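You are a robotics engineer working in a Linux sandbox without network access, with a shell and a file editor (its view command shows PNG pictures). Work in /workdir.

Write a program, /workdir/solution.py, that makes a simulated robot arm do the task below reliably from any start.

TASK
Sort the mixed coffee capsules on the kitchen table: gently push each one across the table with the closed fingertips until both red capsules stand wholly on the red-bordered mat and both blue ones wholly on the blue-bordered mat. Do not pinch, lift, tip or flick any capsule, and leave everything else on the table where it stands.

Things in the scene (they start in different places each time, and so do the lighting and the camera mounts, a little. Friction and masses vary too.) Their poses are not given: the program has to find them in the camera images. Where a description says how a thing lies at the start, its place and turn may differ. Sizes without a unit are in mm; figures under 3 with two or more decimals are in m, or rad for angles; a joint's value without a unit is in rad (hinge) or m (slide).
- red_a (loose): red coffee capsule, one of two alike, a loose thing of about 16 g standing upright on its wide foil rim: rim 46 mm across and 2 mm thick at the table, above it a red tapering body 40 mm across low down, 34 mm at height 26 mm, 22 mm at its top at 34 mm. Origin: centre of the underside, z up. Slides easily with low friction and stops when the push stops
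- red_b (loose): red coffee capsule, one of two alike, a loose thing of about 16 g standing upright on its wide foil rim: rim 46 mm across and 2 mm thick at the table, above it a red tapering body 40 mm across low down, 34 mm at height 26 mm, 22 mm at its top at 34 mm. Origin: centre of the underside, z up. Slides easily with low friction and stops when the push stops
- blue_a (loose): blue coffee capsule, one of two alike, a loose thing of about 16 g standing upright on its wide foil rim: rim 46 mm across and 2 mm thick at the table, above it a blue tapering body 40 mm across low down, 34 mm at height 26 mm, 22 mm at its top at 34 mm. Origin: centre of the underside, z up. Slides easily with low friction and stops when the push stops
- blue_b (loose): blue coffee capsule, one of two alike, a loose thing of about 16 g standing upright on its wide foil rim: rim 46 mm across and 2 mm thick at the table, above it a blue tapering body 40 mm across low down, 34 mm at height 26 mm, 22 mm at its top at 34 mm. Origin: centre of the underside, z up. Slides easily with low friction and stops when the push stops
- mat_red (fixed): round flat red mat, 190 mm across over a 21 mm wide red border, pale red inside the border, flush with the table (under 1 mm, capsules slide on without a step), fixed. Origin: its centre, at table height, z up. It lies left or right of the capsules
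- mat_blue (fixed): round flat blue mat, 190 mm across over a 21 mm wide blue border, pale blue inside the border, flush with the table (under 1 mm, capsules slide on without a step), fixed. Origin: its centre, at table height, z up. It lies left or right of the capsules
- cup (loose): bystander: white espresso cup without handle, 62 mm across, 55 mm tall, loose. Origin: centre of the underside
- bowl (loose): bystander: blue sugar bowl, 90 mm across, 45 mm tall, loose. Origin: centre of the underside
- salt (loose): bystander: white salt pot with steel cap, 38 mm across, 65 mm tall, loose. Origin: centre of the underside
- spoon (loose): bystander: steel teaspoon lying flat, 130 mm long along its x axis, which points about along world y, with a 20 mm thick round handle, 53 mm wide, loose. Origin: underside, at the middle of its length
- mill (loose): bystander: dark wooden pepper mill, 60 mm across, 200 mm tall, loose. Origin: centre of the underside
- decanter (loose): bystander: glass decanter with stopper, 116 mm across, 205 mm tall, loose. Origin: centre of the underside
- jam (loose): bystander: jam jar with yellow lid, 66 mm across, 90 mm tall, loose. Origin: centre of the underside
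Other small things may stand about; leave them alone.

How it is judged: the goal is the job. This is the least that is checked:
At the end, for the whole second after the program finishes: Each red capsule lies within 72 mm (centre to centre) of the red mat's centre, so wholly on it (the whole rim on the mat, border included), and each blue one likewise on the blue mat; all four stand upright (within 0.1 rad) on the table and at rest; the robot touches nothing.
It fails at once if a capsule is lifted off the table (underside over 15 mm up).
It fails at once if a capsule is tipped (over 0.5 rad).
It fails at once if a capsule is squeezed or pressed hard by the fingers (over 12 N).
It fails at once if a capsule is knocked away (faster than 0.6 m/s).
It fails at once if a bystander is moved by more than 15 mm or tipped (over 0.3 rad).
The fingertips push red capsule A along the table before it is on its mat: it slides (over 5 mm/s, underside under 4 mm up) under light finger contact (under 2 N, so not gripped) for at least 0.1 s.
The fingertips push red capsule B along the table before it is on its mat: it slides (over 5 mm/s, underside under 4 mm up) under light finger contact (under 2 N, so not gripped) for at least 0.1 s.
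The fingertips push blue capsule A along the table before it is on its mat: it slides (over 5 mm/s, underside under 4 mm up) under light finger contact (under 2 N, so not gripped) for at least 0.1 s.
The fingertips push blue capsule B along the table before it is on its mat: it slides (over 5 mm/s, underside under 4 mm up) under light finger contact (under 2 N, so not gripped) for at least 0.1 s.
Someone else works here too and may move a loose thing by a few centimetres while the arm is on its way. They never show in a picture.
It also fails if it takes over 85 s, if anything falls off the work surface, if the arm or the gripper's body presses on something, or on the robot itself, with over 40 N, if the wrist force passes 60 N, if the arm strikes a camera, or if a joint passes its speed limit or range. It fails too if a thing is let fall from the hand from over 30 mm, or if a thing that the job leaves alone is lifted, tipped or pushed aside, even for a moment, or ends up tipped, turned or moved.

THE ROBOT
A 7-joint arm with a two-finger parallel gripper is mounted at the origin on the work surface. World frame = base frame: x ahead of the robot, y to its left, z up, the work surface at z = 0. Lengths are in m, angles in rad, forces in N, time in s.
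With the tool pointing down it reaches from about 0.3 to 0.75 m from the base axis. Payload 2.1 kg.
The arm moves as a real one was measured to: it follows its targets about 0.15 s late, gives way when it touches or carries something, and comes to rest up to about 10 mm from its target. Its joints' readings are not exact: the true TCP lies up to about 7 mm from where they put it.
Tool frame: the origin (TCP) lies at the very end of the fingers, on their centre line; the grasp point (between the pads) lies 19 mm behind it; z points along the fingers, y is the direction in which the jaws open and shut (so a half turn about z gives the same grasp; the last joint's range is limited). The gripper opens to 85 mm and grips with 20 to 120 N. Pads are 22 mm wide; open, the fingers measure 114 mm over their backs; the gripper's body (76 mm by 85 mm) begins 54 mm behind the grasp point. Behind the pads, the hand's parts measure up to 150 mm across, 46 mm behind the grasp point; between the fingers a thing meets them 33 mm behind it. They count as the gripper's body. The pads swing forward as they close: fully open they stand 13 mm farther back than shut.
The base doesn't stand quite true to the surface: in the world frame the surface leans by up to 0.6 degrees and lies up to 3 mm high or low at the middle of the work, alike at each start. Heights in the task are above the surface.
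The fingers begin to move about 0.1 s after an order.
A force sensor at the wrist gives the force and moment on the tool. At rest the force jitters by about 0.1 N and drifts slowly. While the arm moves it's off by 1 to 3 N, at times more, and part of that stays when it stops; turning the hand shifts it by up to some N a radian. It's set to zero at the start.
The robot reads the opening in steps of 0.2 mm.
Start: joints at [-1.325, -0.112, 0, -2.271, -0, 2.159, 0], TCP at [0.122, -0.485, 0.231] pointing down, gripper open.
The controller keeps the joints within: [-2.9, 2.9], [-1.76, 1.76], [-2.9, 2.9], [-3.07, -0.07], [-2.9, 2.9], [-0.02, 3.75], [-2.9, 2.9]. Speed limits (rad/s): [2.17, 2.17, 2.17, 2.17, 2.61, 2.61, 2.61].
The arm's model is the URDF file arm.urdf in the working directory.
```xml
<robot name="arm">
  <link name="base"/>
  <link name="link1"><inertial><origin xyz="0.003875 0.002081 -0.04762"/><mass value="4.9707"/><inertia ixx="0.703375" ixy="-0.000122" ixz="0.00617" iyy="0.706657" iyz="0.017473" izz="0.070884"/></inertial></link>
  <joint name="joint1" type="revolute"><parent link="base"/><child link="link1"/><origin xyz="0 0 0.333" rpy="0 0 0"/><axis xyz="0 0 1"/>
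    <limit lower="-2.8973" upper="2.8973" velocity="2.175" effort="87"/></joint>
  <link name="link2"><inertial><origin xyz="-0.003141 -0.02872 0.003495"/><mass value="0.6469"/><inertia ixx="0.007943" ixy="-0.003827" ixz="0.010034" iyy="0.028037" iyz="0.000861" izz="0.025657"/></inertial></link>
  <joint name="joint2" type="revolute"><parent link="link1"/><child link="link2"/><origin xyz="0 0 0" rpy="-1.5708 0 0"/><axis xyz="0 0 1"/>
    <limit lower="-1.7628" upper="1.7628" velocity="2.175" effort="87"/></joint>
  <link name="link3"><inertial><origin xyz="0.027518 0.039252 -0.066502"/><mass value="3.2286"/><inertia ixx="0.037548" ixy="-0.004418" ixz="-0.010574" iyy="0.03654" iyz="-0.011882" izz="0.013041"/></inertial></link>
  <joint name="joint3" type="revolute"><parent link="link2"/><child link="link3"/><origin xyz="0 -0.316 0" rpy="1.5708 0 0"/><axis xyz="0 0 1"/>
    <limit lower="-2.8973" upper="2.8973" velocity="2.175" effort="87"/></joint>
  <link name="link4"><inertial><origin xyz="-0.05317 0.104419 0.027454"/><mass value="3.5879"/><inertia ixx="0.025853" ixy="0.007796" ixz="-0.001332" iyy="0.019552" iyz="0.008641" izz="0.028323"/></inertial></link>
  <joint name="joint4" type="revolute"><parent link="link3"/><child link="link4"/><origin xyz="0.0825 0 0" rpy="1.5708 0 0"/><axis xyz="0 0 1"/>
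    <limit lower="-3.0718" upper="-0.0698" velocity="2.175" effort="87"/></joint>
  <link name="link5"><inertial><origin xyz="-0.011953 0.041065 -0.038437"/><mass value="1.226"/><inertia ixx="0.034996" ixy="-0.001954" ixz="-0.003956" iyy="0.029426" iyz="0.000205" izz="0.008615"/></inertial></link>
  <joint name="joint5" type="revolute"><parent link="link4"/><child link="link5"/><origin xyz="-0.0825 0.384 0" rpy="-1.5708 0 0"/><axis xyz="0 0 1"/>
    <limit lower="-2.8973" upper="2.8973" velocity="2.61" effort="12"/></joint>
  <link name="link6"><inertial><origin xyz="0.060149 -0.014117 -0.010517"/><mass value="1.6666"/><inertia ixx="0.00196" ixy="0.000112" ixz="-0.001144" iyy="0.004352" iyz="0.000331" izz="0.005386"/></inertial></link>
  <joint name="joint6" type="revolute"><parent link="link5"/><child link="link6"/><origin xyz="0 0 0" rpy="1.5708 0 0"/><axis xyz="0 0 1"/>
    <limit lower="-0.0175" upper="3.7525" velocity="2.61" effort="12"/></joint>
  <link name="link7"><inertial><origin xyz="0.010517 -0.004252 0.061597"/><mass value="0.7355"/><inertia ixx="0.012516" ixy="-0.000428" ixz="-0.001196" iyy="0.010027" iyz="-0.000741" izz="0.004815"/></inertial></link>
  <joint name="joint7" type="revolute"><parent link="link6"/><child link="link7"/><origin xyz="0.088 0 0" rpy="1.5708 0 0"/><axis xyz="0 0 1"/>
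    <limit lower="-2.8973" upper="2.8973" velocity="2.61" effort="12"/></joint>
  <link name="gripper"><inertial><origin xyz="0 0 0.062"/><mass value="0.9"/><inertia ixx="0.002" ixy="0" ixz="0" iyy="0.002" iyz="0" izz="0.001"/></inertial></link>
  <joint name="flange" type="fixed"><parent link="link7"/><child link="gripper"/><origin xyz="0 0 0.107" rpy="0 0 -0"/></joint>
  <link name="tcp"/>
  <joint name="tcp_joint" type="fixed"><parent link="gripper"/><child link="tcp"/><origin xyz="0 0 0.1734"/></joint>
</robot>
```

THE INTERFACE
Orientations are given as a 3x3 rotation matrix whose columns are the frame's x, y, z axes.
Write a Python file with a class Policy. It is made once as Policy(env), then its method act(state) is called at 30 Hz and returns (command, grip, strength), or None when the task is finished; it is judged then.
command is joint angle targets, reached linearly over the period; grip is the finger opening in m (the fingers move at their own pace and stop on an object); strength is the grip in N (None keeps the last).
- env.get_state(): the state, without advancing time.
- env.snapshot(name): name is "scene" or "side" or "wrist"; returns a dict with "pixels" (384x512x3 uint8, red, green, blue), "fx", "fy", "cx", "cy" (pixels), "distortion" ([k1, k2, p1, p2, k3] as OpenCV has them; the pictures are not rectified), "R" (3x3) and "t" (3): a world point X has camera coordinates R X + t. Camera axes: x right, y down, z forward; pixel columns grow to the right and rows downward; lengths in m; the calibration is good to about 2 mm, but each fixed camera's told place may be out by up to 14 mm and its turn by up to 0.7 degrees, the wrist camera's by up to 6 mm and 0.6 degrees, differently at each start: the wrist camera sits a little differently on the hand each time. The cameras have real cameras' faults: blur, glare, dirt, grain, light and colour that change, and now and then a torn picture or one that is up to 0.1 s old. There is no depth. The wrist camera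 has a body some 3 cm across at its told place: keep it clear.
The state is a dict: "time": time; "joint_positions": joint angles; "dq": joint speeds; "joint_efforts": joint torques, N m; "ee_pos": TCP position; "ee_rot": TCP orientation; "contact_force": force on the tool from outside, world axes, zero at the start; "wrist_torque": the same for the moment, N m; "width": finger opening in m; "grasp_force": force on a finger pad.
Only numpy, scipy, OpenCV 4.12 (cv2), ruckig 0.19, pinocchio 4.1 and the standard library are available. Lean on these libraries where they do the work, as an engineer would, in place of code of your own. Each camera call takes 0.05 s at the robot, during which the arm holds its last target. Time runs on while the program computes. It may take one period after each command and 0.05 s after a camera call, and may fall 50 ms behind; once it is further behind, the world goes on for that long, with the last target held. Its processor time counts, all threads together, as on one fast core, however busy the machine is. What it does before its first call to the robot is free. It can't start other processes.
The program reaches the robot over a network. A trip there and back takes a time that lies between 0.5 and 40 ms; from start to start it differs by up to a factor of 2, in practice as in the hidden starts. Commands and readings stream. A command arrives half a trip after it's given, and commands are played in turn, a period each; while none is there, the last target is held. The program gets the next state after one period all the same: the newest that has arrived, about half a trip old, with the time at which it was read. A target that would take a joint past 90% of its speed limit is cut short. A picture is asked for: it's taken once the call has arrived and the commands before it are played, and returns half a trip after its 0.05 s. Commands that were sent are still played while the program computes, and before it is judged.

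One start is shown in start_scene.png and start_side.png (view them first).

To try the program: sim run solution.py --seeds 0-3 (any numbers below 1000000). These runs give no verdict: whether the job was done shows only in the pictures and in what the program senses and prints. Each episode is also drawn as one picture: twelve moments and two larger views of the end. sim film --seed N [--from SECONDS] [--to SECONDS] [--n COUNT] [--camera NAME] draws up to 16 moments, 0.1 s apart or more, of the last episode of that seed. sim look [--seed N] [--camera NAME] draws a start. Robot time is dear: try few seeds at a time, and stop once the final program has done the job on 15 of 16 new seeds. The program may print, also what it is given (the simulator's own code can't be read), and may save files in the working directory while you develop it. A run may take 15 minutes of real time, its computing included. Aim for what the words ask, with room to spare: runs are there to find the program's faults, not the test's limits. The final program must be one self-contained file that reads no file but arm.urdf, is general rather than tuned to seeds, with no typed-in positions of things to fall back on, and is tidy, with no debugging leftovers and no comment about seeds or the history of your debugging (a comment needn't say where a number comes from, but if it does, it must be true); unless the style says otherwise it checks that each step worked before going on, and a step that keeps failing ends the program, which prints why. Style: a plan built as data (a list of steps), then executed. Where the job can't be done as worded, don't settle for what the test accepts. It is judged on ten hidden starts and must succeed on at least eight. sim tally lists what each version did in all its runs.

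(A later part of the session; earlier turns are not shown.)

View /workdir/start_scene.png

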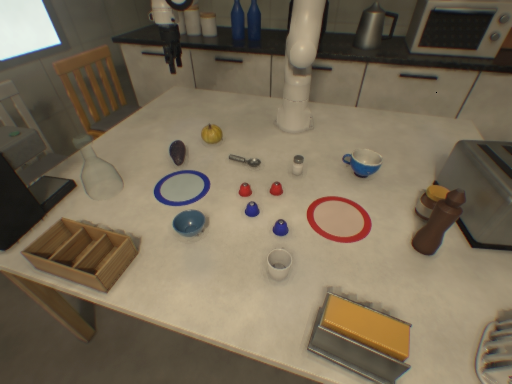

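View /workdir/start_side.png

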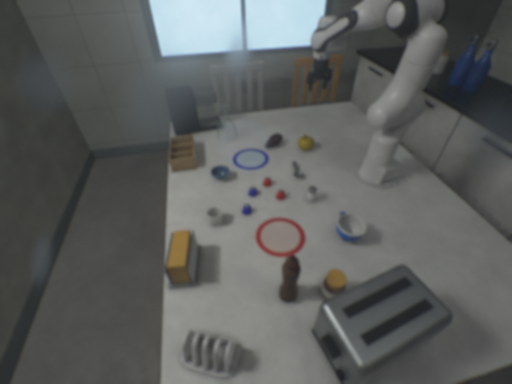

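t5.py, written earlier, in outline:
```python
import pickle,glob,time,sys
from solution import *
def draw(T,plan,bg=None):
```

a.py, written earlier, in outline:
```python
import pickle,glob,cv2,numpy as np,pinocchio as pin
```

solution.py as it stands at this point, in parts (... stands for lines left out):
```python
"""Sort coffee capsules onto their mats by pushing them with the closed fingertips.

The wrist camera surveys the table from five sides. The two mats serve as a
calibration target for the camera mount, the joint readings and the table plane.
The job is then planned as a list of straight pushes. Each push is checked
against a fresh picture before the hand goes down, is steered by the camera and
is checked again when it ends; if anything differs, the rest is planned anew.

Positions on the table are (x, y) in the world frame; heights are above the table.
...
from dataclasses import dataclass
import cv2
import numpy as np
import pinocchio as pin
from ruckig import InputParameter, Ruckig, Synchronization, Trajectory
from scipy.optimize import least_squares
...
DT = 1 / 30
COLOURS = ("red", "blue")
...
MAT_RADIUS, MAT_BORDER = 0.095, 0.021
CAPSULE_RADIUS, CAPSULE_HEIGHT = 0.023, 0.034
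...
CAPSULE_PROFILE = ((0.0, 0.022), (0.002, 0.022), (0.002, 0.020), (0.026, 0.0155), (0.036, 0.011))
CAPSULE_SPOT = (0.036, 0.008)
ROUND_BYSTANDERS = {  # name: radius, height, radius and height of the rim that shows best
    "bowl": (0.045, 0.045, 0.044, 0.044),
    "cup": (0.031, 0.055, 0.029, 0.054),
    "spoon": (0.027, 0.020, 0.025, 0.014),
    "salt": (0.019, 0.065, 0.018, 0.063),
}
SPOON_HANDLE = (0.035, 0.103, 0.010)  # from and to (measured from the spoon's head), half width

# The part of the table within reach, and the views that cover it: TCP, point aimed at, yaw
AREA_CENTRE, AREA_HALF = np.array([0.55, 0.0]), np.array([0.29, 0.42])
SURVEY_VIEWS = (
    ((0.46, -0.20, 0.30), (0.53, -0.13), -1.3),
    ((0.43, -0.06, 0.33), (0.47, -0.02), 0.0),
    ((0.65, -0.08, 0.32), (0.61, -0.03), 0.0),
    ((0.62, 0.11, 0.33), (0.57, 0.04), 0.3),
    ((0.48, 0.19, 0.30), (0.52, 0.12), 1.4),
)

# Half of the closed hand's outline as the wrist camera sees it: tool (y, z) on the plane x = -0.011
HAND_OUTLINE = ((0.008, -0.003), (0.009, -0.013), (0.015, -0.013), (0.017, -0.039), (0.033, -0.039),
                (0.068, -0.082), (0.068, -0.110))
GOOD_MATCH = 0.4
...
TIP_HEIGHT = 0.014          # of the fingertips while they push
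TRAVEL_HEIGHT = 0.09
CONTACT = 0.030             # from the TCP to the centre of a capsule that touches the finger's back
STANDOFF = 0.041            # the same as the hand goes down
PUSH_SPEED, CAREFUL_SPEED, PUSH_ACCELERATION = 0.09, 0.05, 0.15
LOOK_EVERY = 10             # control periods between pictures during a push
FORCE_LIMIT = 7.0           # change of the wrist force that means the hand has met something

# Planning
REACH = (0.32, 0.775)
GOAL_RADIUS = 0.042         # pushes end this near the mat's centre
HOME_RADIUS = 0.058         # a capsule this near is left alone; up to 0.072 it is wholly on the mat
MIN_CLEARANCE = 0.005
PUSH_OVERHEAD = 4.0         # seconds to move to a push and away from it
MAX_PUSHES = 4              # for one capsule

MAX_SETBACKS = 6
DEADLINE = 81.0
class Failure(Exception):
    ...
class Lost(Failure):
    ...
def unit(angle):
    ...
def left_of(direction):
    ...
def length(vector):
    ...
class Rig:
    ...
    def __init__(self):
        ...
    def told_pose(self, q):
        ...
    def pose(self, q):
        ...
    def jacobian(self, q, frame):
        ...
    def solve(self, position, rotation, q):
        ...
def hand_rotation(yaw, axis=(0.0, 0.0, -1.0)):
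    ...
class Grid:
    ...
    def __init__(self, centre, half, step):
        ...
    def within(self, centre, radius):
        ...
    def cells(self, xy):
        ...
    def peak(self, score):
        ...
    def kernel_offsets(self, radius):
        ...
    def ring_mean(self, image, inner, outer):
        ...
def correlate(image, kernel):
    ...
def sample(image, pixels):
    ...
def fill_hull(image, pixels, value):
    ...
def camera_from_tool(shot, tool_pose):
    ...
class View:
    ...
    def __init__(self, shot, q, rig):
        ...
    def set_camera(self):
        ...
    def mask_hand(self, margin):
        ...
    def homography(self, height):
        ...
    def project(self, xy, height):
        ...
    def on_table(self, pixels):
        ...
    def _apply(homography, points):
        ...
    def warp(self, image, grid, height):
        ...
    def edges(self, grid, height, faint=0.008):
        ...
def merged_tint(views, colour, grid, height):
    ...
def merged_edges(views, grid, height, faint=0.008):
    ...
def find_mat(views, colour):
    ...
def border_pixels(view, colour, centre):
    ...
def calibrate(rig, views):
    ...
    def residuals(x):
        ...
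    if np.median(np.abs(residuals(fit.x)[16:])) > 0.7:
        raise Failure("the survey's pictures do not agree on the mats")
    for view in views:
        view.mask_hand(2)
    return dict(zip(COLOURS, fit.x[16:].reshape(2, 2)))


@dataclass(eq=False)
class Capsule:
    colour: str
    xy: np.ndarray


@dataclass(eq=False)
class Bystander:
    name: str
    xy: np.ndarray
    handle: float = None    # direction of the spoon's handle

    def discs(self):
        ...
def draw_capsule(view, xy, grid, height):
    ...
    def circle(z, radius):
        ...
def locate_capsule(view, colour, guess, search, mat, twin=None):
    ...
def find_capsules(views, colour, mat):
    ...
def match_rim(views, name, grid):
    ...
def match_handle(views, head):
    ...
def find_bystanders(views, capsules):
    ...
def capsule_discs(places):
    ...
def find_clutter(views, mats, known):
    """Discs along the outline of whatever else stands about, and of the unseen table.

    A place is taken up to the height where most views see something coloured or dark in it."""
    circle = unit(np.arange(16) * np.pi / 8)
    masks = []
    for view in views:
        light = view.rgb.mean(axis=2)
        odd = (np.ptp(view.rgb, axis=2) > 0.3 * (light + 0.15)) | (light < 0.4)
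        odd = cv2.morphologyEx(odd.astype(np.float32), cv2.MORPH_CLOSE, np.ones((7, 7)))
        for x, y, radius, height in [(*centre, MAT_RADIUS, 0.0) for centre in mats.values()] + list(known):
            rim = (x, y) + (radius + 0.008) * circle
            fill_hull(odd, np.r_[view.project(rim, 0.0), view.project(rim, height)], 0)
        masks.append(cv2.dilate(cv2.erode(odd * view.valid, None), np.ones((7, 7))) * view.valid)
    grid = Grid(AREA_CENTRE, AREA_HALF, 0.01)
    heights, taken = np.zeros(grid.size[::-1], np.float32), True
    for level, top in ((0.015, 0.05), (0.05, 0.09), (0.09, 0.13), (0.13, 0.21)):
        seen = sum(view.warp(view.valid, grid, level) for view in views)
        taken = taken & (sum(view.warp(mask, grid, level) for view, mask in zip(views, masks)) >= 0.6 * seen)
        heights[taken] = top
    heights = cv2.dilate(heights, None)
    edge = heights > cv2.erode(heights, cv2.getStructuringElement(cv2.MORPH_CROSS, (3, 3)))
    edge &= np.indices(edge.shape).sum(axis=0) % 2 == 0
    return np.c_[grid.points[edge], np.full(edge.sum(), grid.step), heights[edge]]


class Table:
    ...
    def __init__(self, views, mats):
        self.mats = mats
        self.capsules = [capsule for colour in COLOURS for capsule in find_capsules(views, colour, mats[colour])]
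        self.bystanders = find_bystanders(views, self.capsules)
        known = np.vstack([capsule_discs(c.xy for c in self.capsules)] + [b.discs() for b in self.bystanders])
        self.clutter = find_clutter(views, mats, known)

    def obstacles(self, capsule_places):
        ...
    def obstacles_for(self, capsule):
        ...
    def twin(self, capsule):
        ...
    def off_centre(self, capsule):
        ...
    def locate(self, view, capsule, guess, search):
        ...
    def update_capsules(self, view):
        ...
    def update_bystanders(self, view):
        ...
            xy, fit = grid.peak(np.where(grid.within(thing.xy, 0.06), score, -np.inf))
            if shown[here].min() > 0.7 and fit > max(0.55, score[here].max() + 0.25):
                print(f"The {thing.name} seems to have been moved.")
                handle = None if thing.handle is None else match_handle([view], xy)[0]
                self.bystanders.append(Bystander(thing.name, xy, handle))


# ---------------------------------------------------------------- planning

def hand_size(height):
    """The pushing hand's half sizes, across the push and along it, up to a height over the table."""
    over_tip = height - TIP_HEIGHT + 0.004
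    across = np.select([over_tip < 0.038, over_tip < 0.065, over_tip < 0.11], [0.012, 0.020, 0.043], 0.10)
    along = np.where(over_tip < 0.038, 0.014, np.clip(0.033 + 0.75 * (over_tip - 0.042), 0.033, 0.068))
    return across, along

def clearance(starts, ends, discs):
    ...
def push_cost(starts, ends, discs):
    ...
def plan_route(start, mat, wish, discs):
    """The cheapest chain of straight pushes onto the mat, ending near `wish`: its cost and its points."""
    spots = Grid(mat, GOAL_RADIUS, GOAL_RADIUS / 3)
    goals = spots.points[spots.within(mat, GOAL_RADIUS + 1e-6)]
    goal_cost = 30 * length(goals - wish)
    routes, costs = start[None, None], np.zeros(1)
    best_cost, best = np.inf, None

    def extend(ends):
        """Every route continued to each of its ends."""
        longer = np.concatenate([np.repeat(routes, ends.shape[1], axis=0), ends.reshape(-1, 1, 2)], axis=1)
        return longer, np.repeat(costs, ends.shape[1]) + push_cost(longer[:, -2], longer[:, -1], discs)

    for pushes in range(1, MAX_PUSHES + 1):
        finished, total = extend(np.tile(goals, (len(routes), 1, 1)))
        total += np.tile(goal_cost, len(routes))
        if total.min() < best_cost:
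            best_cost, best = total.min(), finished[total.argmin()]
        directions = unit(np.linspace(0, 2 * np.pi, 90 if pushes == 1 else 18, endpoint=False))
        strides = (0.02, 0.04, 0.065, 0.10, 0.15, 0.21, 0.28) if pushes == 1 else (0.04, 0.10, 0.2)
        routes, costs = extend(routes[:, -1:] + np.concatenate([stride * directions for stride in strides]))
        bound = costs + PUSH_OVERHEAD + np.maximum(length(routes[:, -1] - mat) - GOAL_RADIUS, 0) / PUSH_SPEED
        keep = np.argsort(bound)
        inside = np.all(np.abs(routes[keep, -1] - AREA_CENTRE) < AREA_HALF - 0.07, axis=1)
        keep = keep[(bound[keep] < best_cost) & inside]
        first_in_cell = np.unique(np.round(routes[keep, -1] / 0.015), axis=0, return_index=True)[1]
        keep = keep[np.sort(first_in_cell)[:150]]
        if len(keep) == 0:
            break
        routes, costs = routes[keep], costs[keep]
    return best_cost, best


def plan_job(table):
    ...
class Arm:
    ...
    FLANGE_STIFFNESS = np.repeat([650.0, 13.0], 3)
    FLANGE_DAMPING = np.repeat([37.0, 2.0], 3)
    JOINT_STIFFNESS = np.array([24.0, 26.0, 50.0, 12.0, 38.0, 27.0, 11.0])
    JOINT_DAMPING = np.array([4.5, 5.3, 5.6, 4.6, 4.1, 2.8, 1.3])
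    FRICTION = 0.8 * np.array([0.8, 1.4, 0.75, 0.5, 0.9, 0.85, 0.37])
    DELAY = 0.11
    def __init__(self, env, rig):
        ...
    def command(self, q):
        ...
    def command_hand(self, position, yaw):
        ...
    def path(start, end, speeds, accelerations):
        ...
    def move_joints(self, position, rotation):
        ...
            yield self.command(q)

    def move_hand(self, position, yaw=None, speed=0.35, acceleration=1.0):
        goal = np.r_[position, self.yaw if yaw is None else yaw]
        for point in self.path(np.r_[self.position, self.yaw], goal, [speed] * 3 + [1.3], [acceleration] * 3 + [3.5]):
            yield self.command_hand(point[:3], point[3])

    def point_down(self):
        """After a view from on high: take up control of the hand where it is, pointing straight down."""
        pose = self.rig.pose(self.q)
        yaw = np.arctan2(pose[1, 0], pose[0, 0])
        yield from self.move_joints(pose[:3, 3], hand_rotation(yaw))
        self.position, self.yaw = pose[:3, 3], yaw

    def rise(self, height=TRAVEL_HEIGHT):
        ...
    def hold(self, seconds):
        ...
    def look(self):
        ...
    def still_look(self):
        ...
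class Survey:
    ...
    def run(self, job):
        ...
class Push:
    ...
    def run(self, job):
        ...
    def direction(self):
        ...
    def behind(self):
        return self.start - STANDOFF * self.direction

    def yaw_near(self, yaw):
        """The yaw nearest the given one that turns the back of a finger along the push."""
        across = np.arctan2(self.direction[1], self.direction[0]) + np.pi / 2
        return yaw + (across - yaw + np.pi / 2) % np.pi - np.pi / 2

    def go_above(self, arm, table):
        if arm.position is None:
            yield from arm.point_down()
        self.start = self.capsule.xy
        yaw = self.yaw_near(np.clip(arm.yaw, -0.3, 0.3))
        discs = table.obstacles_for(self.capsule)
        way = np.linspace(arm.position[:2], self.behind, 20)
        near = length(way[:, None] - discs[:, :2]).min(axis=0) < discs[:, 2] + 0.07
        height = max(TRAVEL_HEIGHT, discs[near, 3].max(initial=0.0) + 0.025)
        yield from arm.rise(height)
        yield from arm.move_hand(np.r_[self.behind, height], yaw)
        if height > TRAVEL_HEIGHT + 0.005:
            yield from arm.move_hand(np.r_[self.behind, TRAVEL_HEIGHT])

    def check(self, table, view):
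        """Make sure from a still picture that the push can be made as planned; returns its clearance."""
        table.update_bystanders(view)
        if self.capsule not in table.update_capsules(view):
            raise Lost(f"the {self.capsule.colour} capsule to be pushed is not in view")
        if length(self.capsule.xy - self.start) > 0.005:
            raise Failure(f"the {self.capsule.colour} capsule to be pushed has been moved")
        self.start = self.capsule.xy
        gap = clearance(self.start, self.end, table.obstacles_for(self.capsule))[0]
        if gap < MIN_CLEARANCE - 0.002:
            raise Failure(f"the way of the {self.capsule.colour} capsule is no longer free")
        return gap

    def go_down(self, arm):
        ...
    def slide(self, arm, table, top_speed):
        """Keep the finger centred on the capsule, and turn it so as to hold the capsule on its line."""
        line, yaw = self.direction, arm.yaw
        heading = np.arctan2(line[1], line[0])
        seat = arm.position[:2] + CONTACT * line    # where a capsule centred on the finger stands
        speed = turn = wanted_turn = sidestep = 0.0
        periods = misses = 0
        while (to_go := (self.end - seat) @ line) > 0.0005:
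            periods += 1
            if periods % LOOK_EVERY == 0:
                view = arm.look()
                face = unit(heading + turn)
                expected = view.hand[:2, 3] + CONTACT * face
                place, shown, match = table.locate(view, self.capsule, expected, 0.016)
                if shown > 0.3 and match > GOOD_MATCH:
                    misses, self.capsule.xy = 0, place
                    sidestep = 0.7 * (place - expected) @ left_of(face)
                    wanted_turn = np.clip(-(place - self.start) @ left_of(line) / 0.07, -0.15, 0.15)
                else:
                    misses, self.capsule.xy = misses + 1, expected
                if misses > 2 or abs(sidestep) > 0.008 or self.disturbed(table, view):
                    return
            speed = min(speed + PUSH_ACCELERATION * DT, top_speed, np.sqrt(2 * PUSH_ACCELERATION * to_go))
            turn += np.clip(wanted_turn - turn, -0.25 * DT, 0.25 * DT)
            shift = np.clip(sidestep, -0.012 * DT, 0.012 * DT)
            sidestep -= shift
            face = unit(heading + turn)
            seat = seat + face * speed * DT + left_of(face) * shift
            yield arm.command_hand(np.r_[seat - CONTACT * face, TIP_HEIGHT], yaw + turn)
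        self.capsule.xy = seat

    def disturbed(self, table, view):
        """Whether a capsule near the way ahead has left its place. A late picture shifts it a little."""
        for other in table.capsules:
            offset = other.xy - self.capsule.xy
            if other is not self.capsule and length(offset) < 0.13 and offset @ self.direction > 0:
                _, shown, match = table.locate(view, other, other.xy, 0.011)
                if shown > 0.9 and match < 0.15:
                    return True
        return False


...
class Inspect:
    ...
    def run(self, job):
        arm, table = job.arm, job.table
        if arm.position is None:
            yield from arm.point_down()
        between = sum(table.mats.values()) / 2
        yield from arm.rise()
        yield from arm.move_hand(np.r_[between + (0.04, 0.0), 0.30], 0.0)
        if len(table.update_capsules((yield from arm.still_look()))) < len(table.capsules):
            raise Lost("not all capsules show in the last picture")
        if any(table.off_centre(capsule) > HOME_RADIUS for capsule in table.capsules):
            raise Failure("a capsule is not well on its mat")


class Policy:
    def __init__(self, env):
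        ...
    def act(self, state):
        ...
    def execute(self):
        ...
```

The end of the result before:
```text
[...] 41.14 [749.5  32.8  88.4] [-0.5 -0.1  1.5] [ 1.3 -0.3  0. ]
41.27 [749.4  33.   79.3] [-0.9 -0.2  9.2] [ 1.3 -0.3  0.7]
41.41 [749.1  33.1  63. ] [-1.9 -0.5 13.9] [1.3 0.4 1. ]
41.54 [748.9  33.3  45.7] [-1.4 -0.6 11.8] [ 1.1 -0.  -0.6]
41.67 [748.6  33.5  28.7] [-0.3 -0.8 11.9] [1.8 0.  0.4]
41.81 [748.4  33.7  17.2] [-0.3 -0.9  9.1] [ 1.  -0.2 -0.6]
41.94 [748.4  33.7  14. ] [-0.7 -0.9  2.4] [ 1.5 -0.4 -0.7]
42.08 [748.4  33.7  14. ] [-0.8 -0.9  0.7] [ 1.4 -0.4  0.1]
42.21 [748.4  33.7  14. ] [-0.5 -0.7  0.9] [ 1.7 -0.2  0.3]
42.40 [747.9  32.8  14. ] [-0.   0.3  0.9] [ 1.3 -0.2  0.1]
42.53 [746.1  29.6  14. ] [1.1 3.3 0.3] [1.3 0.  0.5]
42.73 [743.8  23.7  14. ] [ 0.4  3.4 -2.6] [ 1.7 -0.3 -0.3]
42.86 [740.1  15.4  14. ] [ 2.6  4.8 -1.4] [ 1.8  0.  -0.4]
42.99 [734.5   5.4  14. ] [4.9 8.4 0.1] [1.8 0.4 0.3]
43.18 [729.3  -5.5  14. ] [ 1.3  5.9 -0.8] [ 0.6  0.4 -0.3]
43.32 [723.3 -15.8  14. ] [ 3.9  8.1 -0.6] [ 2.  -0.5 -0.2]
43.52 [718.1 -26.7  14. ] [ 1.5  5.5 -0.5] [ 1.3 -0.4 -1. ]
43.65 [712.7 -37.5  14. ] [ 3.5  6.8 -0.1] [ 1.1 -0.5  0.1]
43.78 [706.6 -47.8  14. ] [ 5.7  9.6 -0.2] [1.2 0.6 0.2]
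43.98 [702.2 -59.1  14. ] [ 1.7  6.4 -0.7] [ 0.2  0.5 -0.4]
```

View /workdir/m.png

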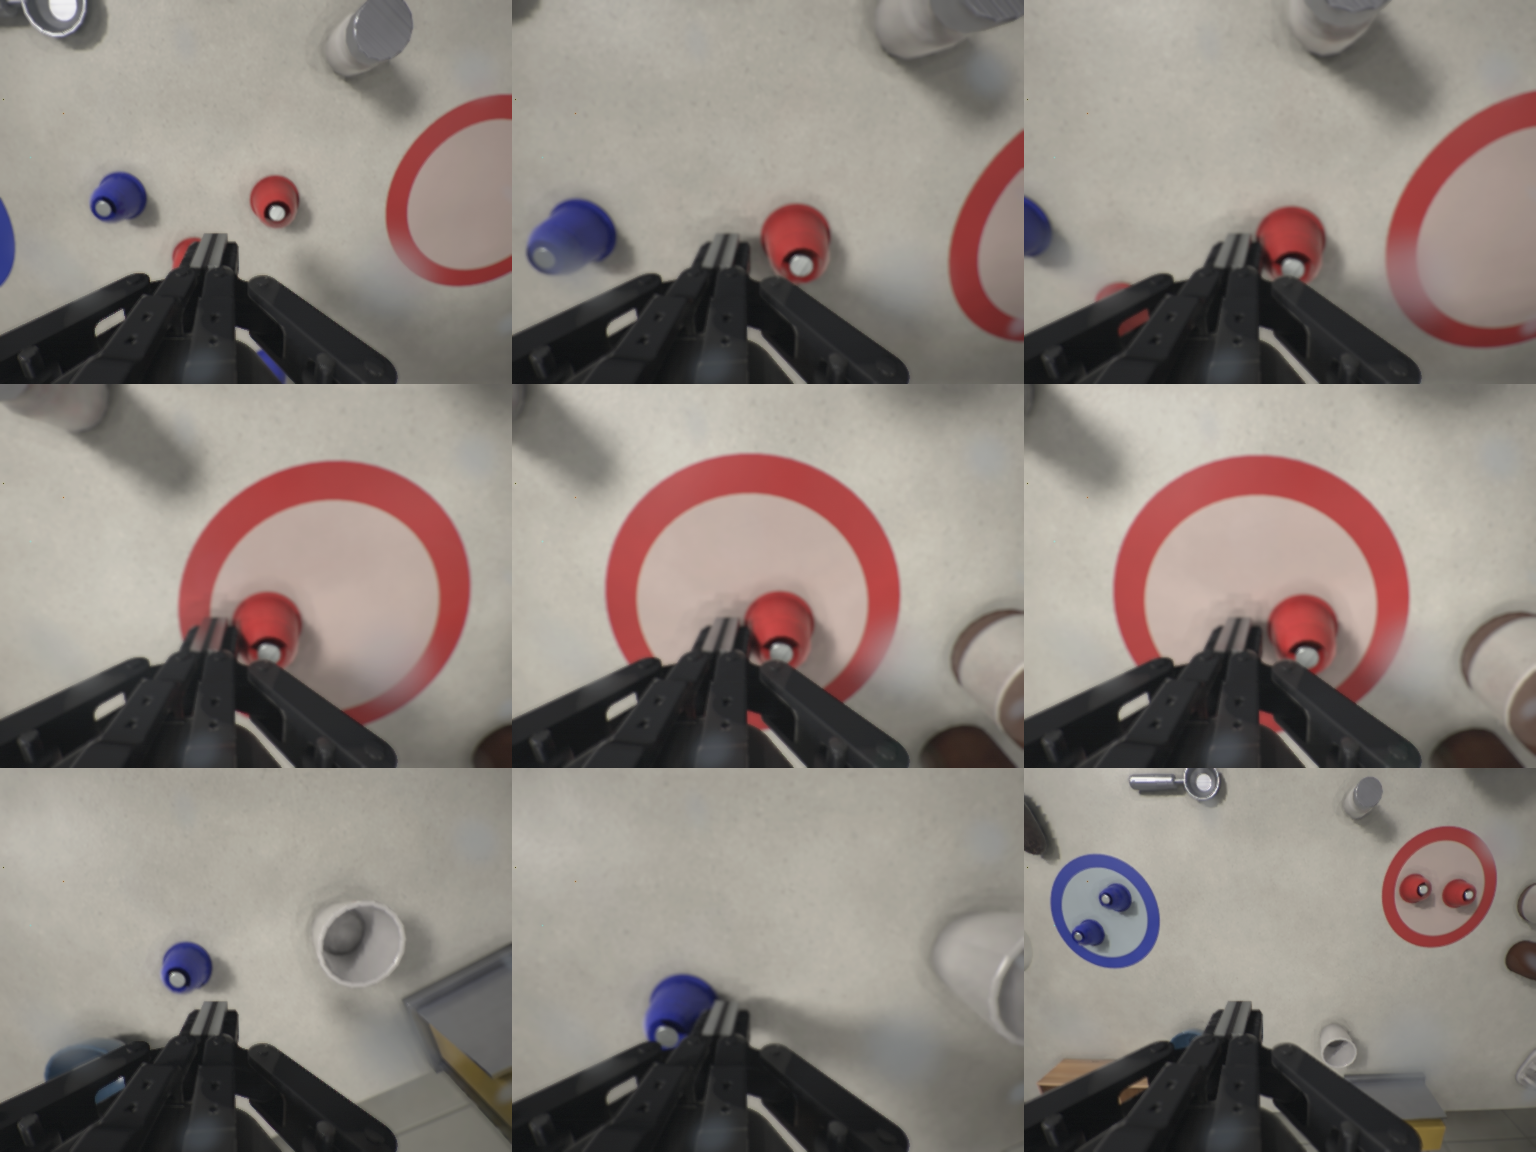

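```bash
cd /workdir; python - <<'E'
s=open('solution.py').read()
def rep(a,b):
    global s
    assert s.count(a)==1,a
    s=s.replace(a,b)
a=s.index("    def disturbed(self"); b=s.index("@dataclass\nclass Inspect")
s=s[:a].rstrip()+"\n\n\n"+s[b:]
rep("""                if misses > 2 or abs(sidestep) > 0.008 or self.disturbed(table, view):
                    return
""","""                ahead = self.capsule.xy + line * min(to_go, 0.1)
                if misses > 2 or abs(sidestep) > 0.008 or table.stray_capsule(view, self.capsule.xy, ahead, 0.012):
                    return
""")
rep("""        return gap

""","""        if table.stray_capsule(view, self.behind, self.end, 0.005):
            raise Lost("a capsule has strayed into the way")
        return gap

""")
rep('''

# ---------------------------------------------------------------- planning''','''
    def stray_capsule(self, view, start, end, slack):
        """Whether red or blue shows on a lane, more than `slack` away from everything known."""
        grid = Grid((start + end) / 2, np.abs(end - start) / 2 + 0.03, 0.002)
        circle = unit(np.arange(16) * np.pi / 8)
        lane = np.zeros(grid.size[::-1], np.float32)
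        fill_hull(lane, grid.cells(np.r_[start + CAPSULE_RADIUS * circle, end + CAPSULE_RADIUS * circle]), 1)
        for x, y, radius, height in self.known_discs():
            rim = (x, y) + (radius + slack) * circle
            fill_hull(lane, grid.cells(np.r_[rim, view.on_table(view.project(rim, height))]), 0)
        area = 0.0
        for colour, mat in self.mats.items():
            border = grid.within(mat, MAT_RADIUS + slack) & ~grid.within(mat, MAT_RADIUS - MAT_BORDER - slack)
            coloured = view.warp(view.tint[colour] * view.valid, grid, 0.0) > 0.35
            area += (lane * coloured * ~border).sum() * grid.step ** 2
        return area > 40e-6


# ---------------------------------------------------------------- planning''')
rep("""        known = np.vstack([capsule_discs(c.xy for c in self.capsules)] + [b.discs() for b in self.bystanders])
        self.clutter = find_clutter(views, mats, known)
""","""        self.clutter = find_clutter(views, mats, self.known_discs())

    def known_discs(self):
        return np.vstack([capsule_discs(c.xy for c in self.capsules)] + [b.discs() for b in self.bystanders])
""")
a=s.index("    def point_down"); b=s.index("    def rise(")
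s=s[:a]+'''    def travel(self, xy, height, yaw):
        """Rise to the height if need be, then go over to a place with the hand pointing down."""
        position = np.r_[xy, height]
        if self.position is None:
            yield from self.move_joints(position, hand_rotation(yaw))
            self.position, self.yaw = position, yaw
        else:
            yield from self.rise(height)
            yield from self.move_hand(position, yaw)

'''+s[b:]
a=s.index("    def go_above"); b=s.index("    def check(")
s=s[:a]+'''    def go_above(self, arm, table):
        self.start = self.capsule.xy
        discs = table.obstacles_for(self.capsule)
        way = np.linspace(arm.rig.pose(arm.q)[:2, 3], self.behind, 20)
        near = length(way[:, None] - discs[:, :2]).min(axis=0) < discs[:, 2] + 0.07
        height = max(TRAVEL_HEIGHT, discs[near, 3].max(initial=0.0) + 0.025)
        yield from arm.travel(self.behind, height, self.yaw_near(np.clip(arm.yaw or 0.0, -0.3, 0.3)))
        if height > TRAVEL_HEIGHT + 0.005:
            yield from arm.move_hand(np.r_[self.behind, TRAVEL_HEIGHT])

'''+s[b:]
rep("""        if arm.position is None:
            yield from arm.point_down()
        between = sum(table.mats.values()) / 2
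        yield from arm.rise()
        yield from arm.move_hand(np.r_[between + (0.04, 0.0), 0.30], 0.0)
""","""        between = sum(table.mats.values()) / 2
        yield from arm.travel(between + (0.04, 0.0), 0.28, 0.0)
""")
open('solution.py','w').write(s)
E
cat > fuzz.py <<'E'
from t5 import *
import solution as S
Ts=[pickle.load(open(f,'rb')) for f in sorted(glob.glob('data/T_*'))]
rng=np.random.default_rng(1); bad=[]; R=[]; U=rng.uniform
for it in range(int(sys.argv[1])):
    T=Ts[it%5]; sg=rng.choice([-1,1])
    T.mats={'red':np.array([U(.47,.56),sg*U(.22,.3)]),'blue':np.array([U(.47,.56),-sg*U(.22,.3)])}
    if min(length(T.clutter[:,:2]-m).min() for m in T.mats.values())<.085: continue
    sg=rng.choice([-1,1])
    T.bystanders=[Bystander('bowl',np.array([U(.7,.8),sg*U(.08,.18)])),Bystander('cup',np.array([U(.7,.79),-sg*U(.08,.18)])),Bystander('spoon',np.array([U(.32,.39),U(-.12,0)]),-np.pi/2+U(-.25,.25)),Bystander('salt',np.array([U(.33,.41),U(.05,.15)]))]
    D=np.vstack([b.discs() for b in T.bystanders]); P=[]
    while len(P)<4:
        p=np.array([U(.42,.71),U(-.16,.16)]); g=(length(D[:,:2]-p)-D[:,2]-.023).min()
        if g<.015 or any(length(p-q)<.058 for q in P) or min(length(p-m) for m in T.mats.values())<.1: continue
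        if g>.03 and U()<.6: continue
        P.append(p)
    T.capsules=[Capsule(c,p) for c,p in zip(('red','red','blue','blue'),P)]
    t0=time.process_time()
    try: plan=plan_job(T)
    except Failure: plan=[Survey()]
    ct=time.process_time()-t0; ok=isinstance(plan[-1],Inspect); im=draw(T,plan); gs=[]; tt=11
    for s in plan[:-1]:
        gs.append(clearance(s.start,s.end,T.obstacles_for(s.capsule))[0]); s.capsule.xy=s.end; tt+=4.6+length(s.end-s.start)/(.077 if gs[-1]>.01 else .043)
    R.append((ok,len(plan)-1,min(gs+[1])*1e3,tt,ct))
    if not ok or tt>70 or min(gs)<.008: bad.append((ok,im))
R=np.array(R); print(len(R),'unsolved',(R[:,0]==0).sum()); print(np.percentile(R[:,1:],[0,2,10,50,90,98,100],axis=0))
bad=[b for o,b in sorted(bad,key=lambda b:b[0])][:10]; bad+=[bad[0]*0]*(10-len(bad)); cv2.imwrite('m.png',np.vstack([np.hstack(bad[:5]),np.hstack(bad[5:])]))
E
OMP_NUM_THREADS=1 python fuzz.py 400
cat solution.py > touch.py; cat >> touch.py <<'E'

def execute(self):
    yield from Survey().run(self); a=self.arm
    for c in COLOURS:
        m=self.table.mats[c]; yield from a.travel(m,.1,0.); yield from a.move_hand(np.r_[m,.012]); yield from a.hold(.4); f0=a.state['contact_force'][2]; o=[]
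        for i in range(60):
            yield a.command_hand(np.r_[m,.012-i*.0004],0.); f=a.state['contact_force'][2]-f0
            if i%3==0: o.append(f"{self.rig.pose(a.state['joint_positions'])[2,3]*1e3:.1f}:{f:.1f}")
            if f>6: break
        print(*o); yield from a.rise()
Policy.execute=execute
E
sim run touch.py --seeds 1
```

View /workdir/m.png

```text
338 unsolved 24
[[ 3.   5.  32.5  0. ]
 [ 3.   8.4 34.   0. ]
 [ 4.  10.  40.6  0. ]
 [ 5.  16.6 48.   0.1]
 [ 6.  24.  55.4  0.2]
 [ 7.  24.2 61.4  0.3]
 [ 7.  25.4 66.5  0.4]]
seed 1: ran (19.89 s, 0.56 s of it while the program computed)
  peaks (forces smoothed over 0.04 s; joint_speed as a share of its limit): {'wrist_N': 7.97, 'joint_speed': 0.56}
  printed:
    13.2:-0.0 13.1:0.3 11.7:-0.1 10.2:0.0 9.0:-0.0 7.9:0.4 6.6:0.2 5.2:-0.2 3.9:0.1 2.6:-0.3 1.4:-0.0 0.3:-0.1 -1.0:0.1
    12.7:0.5 12.7:0.5 11.5:0.1 10.2:0.4 8.9:0.4 7.7:0.4 6.3:0.5 5.0:0.2 3.8:0.2 2.6:0.2 1.4:0.2 0.2:0.1 -1.1:0.2 -1.3:1.3 -1.3:3.9 -1.4:6.2
seed 1 drawn, picture: /workdir/pics/film_9_1.png
1 run
```

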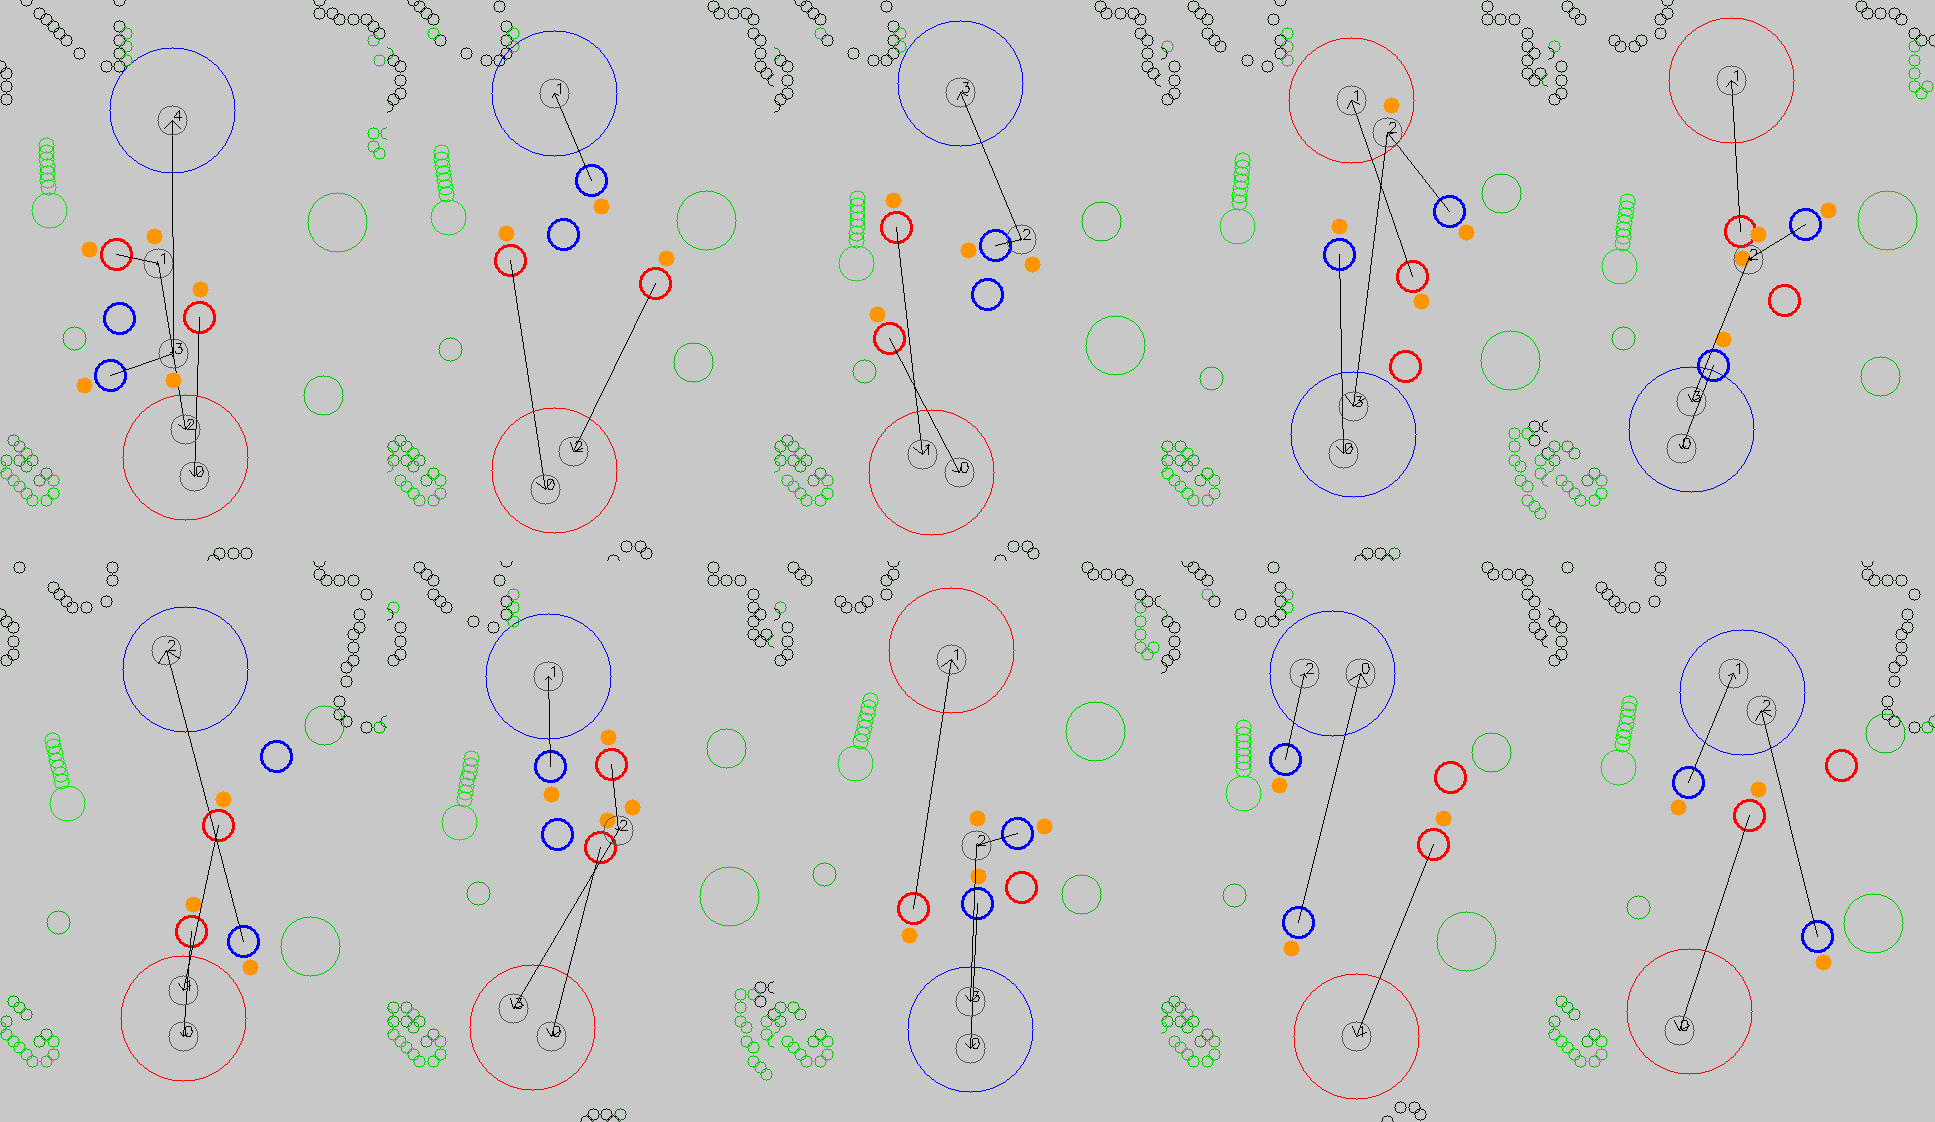

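```bash
cd /workdir; python - <<'E'
s=open('solution.py').read()
def rep(a,b):
    global s
    assert s.count(a)==1,a
    s=s.replace(a,b)
rep("SURVEY_VIEWS = (\n","SURVEY_VIEWS = (\n    ((0.45, -0.36, 0.32), (0.53, -0.35), -1.3),\n")
rep("from five sides","from several sides")
rep("grid = Grid(AREA_CENTRE, AREA_HALF, 0.01)","grid = Grid(AREA_CENTRE, AREA_HALF + (0.02, 0.07), 0.01)")
rep("""GOAL_RADIUS = 0.042         # pushes end this near the mat's centre
HOME_RADIUS = 0.058 """,'''GOAL_RINGS = (0.032, 0.042, 0.052)      # pushes end this far from the mat's centre, leaving room for two
HOME_RADIUS = 0.062 ''')
rep("""    spots = Grid(mat, GOAL_RADIUS, GOAL_RADIUS / 3)
    goals = spots.points[spots.within(mat, GOAL_RADIUS + 1e-6)]
    goal_cost = 30 * length(goals - wish)
""","""    goals = mat + np.concatenate([radius * unit(np.arange(16) * np.pi / 8) for radius in GOAL_RINGS])
    goal_cost = 30 * length(goals - wish) + 100 * np.maximum(length(goals - mat) - GOAL_RINGS[1], 0)
""")
rep("mat) - GOAL_RADIUS, 0)","mat) - GOAL_RINGS[-1], 0)")
open('solution.py','w').write(s)
E
cat solution.py tail.py > dev.py; sim run dev.py --seeds 20-22
```

```text
seed 20: ran (52.02 s, 0.87 s of it while the program computed)
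  peaks (forces smoothed over 0.04 s; joint_speed as a share of its limit): {'wrist_N': 4.62, 'joint_speed': 0.68}; upsets: ['red_a was moved 26 mm at 9.7 s']
  printed:
    plan 4
    8.3-16.8 blue [565.  53.]->[474. 278.] gap 35 err [ 5. -1.] 0,-38,z15,m0.8 0,-30,z13,m0.9 1,-30,z14,m0.9 1,-30,z14,m0.9 3,-30,z14,m0.9 3,-29,z14,m0.8 2,-29,z14,m0.8 3,-29,z14,m0.9 2,-29,z14,m0.9
    16.8-24.7 blue [699.  61.]->[526. 226.] gap 24 err [ 2. -0.] 2,-37,z13,m0.8 1,-30,z14,m0.9 2,-30,z14,m0.9 1,-30,z14,m0.9 1,-30,z14,m0.9 1,-30,z14,m0.9 1,-30,z14,m0.9 1,-30,z14,m0.8 1,-29,z14,m0.8
    24.7-26.3 red [518. -92.]->[ 467. -270.] gap 23 err [ 50. 178.]
    Setback at 26.3 s: the way of the red capsule is no longer free.
    plan 3
    26.3-32.2 red [520. -92.]->[ 457. -115.] gap 32 err [0. 1.] 1,36,z13,m0.9 -1,30,z14,m0.9 -1,30,z14,m0.9 -1,30,z14,m0.9
    32.2-40.2 red [ 455. -114.]->[ 506. -318.] gap 51 err [-2.  1.] 0,36,z15,m0.9 -0,30,z14,m0.9 -1,30,z14,m0.8 -1,29,z14,m0.9 -2,30,z14,m0.8 -1,30,z14,m0.8 -1,30,z14,m0.8 -1,30,z14,m0.8
    40.2-48.1 red [520. -20.]->[ 506. -244.] gap 27 err [4. 0.] 0,35,z15,m0.8 1,30,z14,m0.9 2,30,z14,m0.9 2,30,z15,m0.9 2,30,z14,m0.9 2,30,z14,m0.9 2,30,z14,m0.9 1,30,z14,m0.8 2,30,z14,m0.9
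    Done. Distances from the mats' centres in mm: red 31, red 43, blue 43, blue 28.
    max dF 1.7745884400907965 min z 0.011940880487467083
seed 21: ran (56.54 s, 1.04 s of it while the program computed)
  peaks (forces smoothed over 0.04 s; joint_speed as a share of its limit): {'wrist_N': 4.5, 'joint_speed': 0.56}
  printed:
    plan 6
    8.3-17.2 red [471.  69.]->[522. 294.] gap 37 err [-3. -1.] -0,-37,z15,m0.7 -1,-30,z14,m0.8 -1,-30,z14,m0.8 -1,-30,z14,m0.8 -1,-30,z14,m0.9 -2,-30,z14,m0.9 -1,-29,z14,m0.8 -1,-29,z14,m0.8 -1,-29,z14,m0.8
    17.2-23.1 blue [568. 111.]->[494.  41.] gap 39 err [ 3. -0.] 3,38,z13,m0.7 0,29,z14,m0.7 0,29,z14,m0.7 0,29,z14,m0.8 0,29,z14,m0.8
    23.1-31.8 blue [496.  42.]->[ 511. -256.] gap 34 err [2. 3.] 0,38,z15,m0.8 1,29,z14,m0.8 1,29,z14,m0.8 1,29,z14,m0.8 1,29,z15,m0.8 1,29,z14,m0.8 1,29,z14,m0.8 2,29,z14,m0.8 1,29,z14,m0.8 1,29,z14,m0.8 1,29,z14,m0.8
    31.8-39.4 red [576.   0.]->[550. 226.] gap 28 err [5. 0.] -0,-37,z15,m0.6 0,-30,z13,m0.7 1,-30,z14,m0.7 1,-30,z13,m0.8 1,-30,z14,m0.8 2,-30,z14,m0.7 2,-30,z15,m0.8 1,-29,z14,m0.8 2,-29,z14,m0.7
    39.4-44.7 blue [661.  99.]->[667.  34.] gap 28 err [0. 2.] 1,38,z15,m0.8 -0,29,z14,m0.8 -1,30,z13,m0.8 -1,30,z13,m0.8
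    44.7-52.7 blue [668.  35.]->[ 539. -188.] gap 25 err [ 3. -1.] 0,35,z13,m0.8 1,29,z14,m0.8 2,30,z13,m0.8 2,29,z14,m0.8 2,29,z14,m0.8 2,29,z14,m0.8 2,30,z14,m0.8 2,29,z14,m0.7 2,29,z14,m0.7 1,29,z14,m0.8
    Done. Distances from the mats' centres in mm: red 31, red 44, blue 42, blue 29.
    max dF 2.0396803413012257 min z 0.011643780236262499
seed 22: ran (45.76 s, 0.88 s of it while the program computed)
  peaks (forces smoothed over 0.04 s; joint_speed as a share of its limit): {'wrist_N': 4.63, 'joint_speed': 0.6}
  printed:
    plan 4
    8.3-16.8 blue [509.  34.]->[491. 268.] gap 75 err [-3. -1.] -0,-37,z15,m0.8 -1,-30,z14,m0.8 -2,-31,z14,m0.9 -2,-31,z14,m0.8 -2,-30,z14,m0.8 -2,-30,z14,m0.8 -2,-30,z14,m0.9 -2,-30,z14,m0.9 -1,-30,z14,m0.9
    16.8-24.6 red [ 691. -152.]->[ 526. -265.] gap 14 err [ 1. -0.] 3,37,z13,m0.9 -0,29,z14,m0.8 -0,29,z14,m0.8 -0,30,z14,m0.8 0,29,z14,m0.9 -1,29,z14,m0.8 -0,29,z14,m0.9 0,30,z14,m0.9
    24.6-32.4 red [625. -21.]->[ 473. -189.] gap 16 err [ 4. -2.] 3,38,z13,m0.8 -0,30,z14,m0.8 1,30,z14,m0.8 1,30,z14,m0.8 2,30,z14,m0.8 3,30,z14,m0.9 3,30,z14,m0.8 2,29,z14,m0.7 1,29,z14,m0.8
    32.4-41.9 blue [ 603. -139.]->[519. 200.] gap 28 err [-4. -2.] 0,-39,z14,m0.8 -1,-31,z13,m0.9 -2,-30,z14,m0.8 -2,-31,z14,m0.8 -2,-30,z14,m0.8 -2,-30,z14,m0.8 -2,-30,z14,m0.8 -2,-30,z14,m0.8 -2,-30,z14,m0.9 -2,-30,z14,m0.9 -2,-30,z14,m0.8 -2,-30,z14,m0.8 -2,-30,z14,m0.8
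    Done. Distances from the mats' centres in mm: red 42, red 48, blue 42, blue 31.
    max dF 1.9404793174004777 min z 0.011864713523633937
seed 20 drawn, picture: /workdir/pics/film_12_20.png
seed 21 drawn, picture: /workdir/pics/film_12_21.png
seed 22 drawn, picture: /workdir/pics/film_12_22.png
3 run
```

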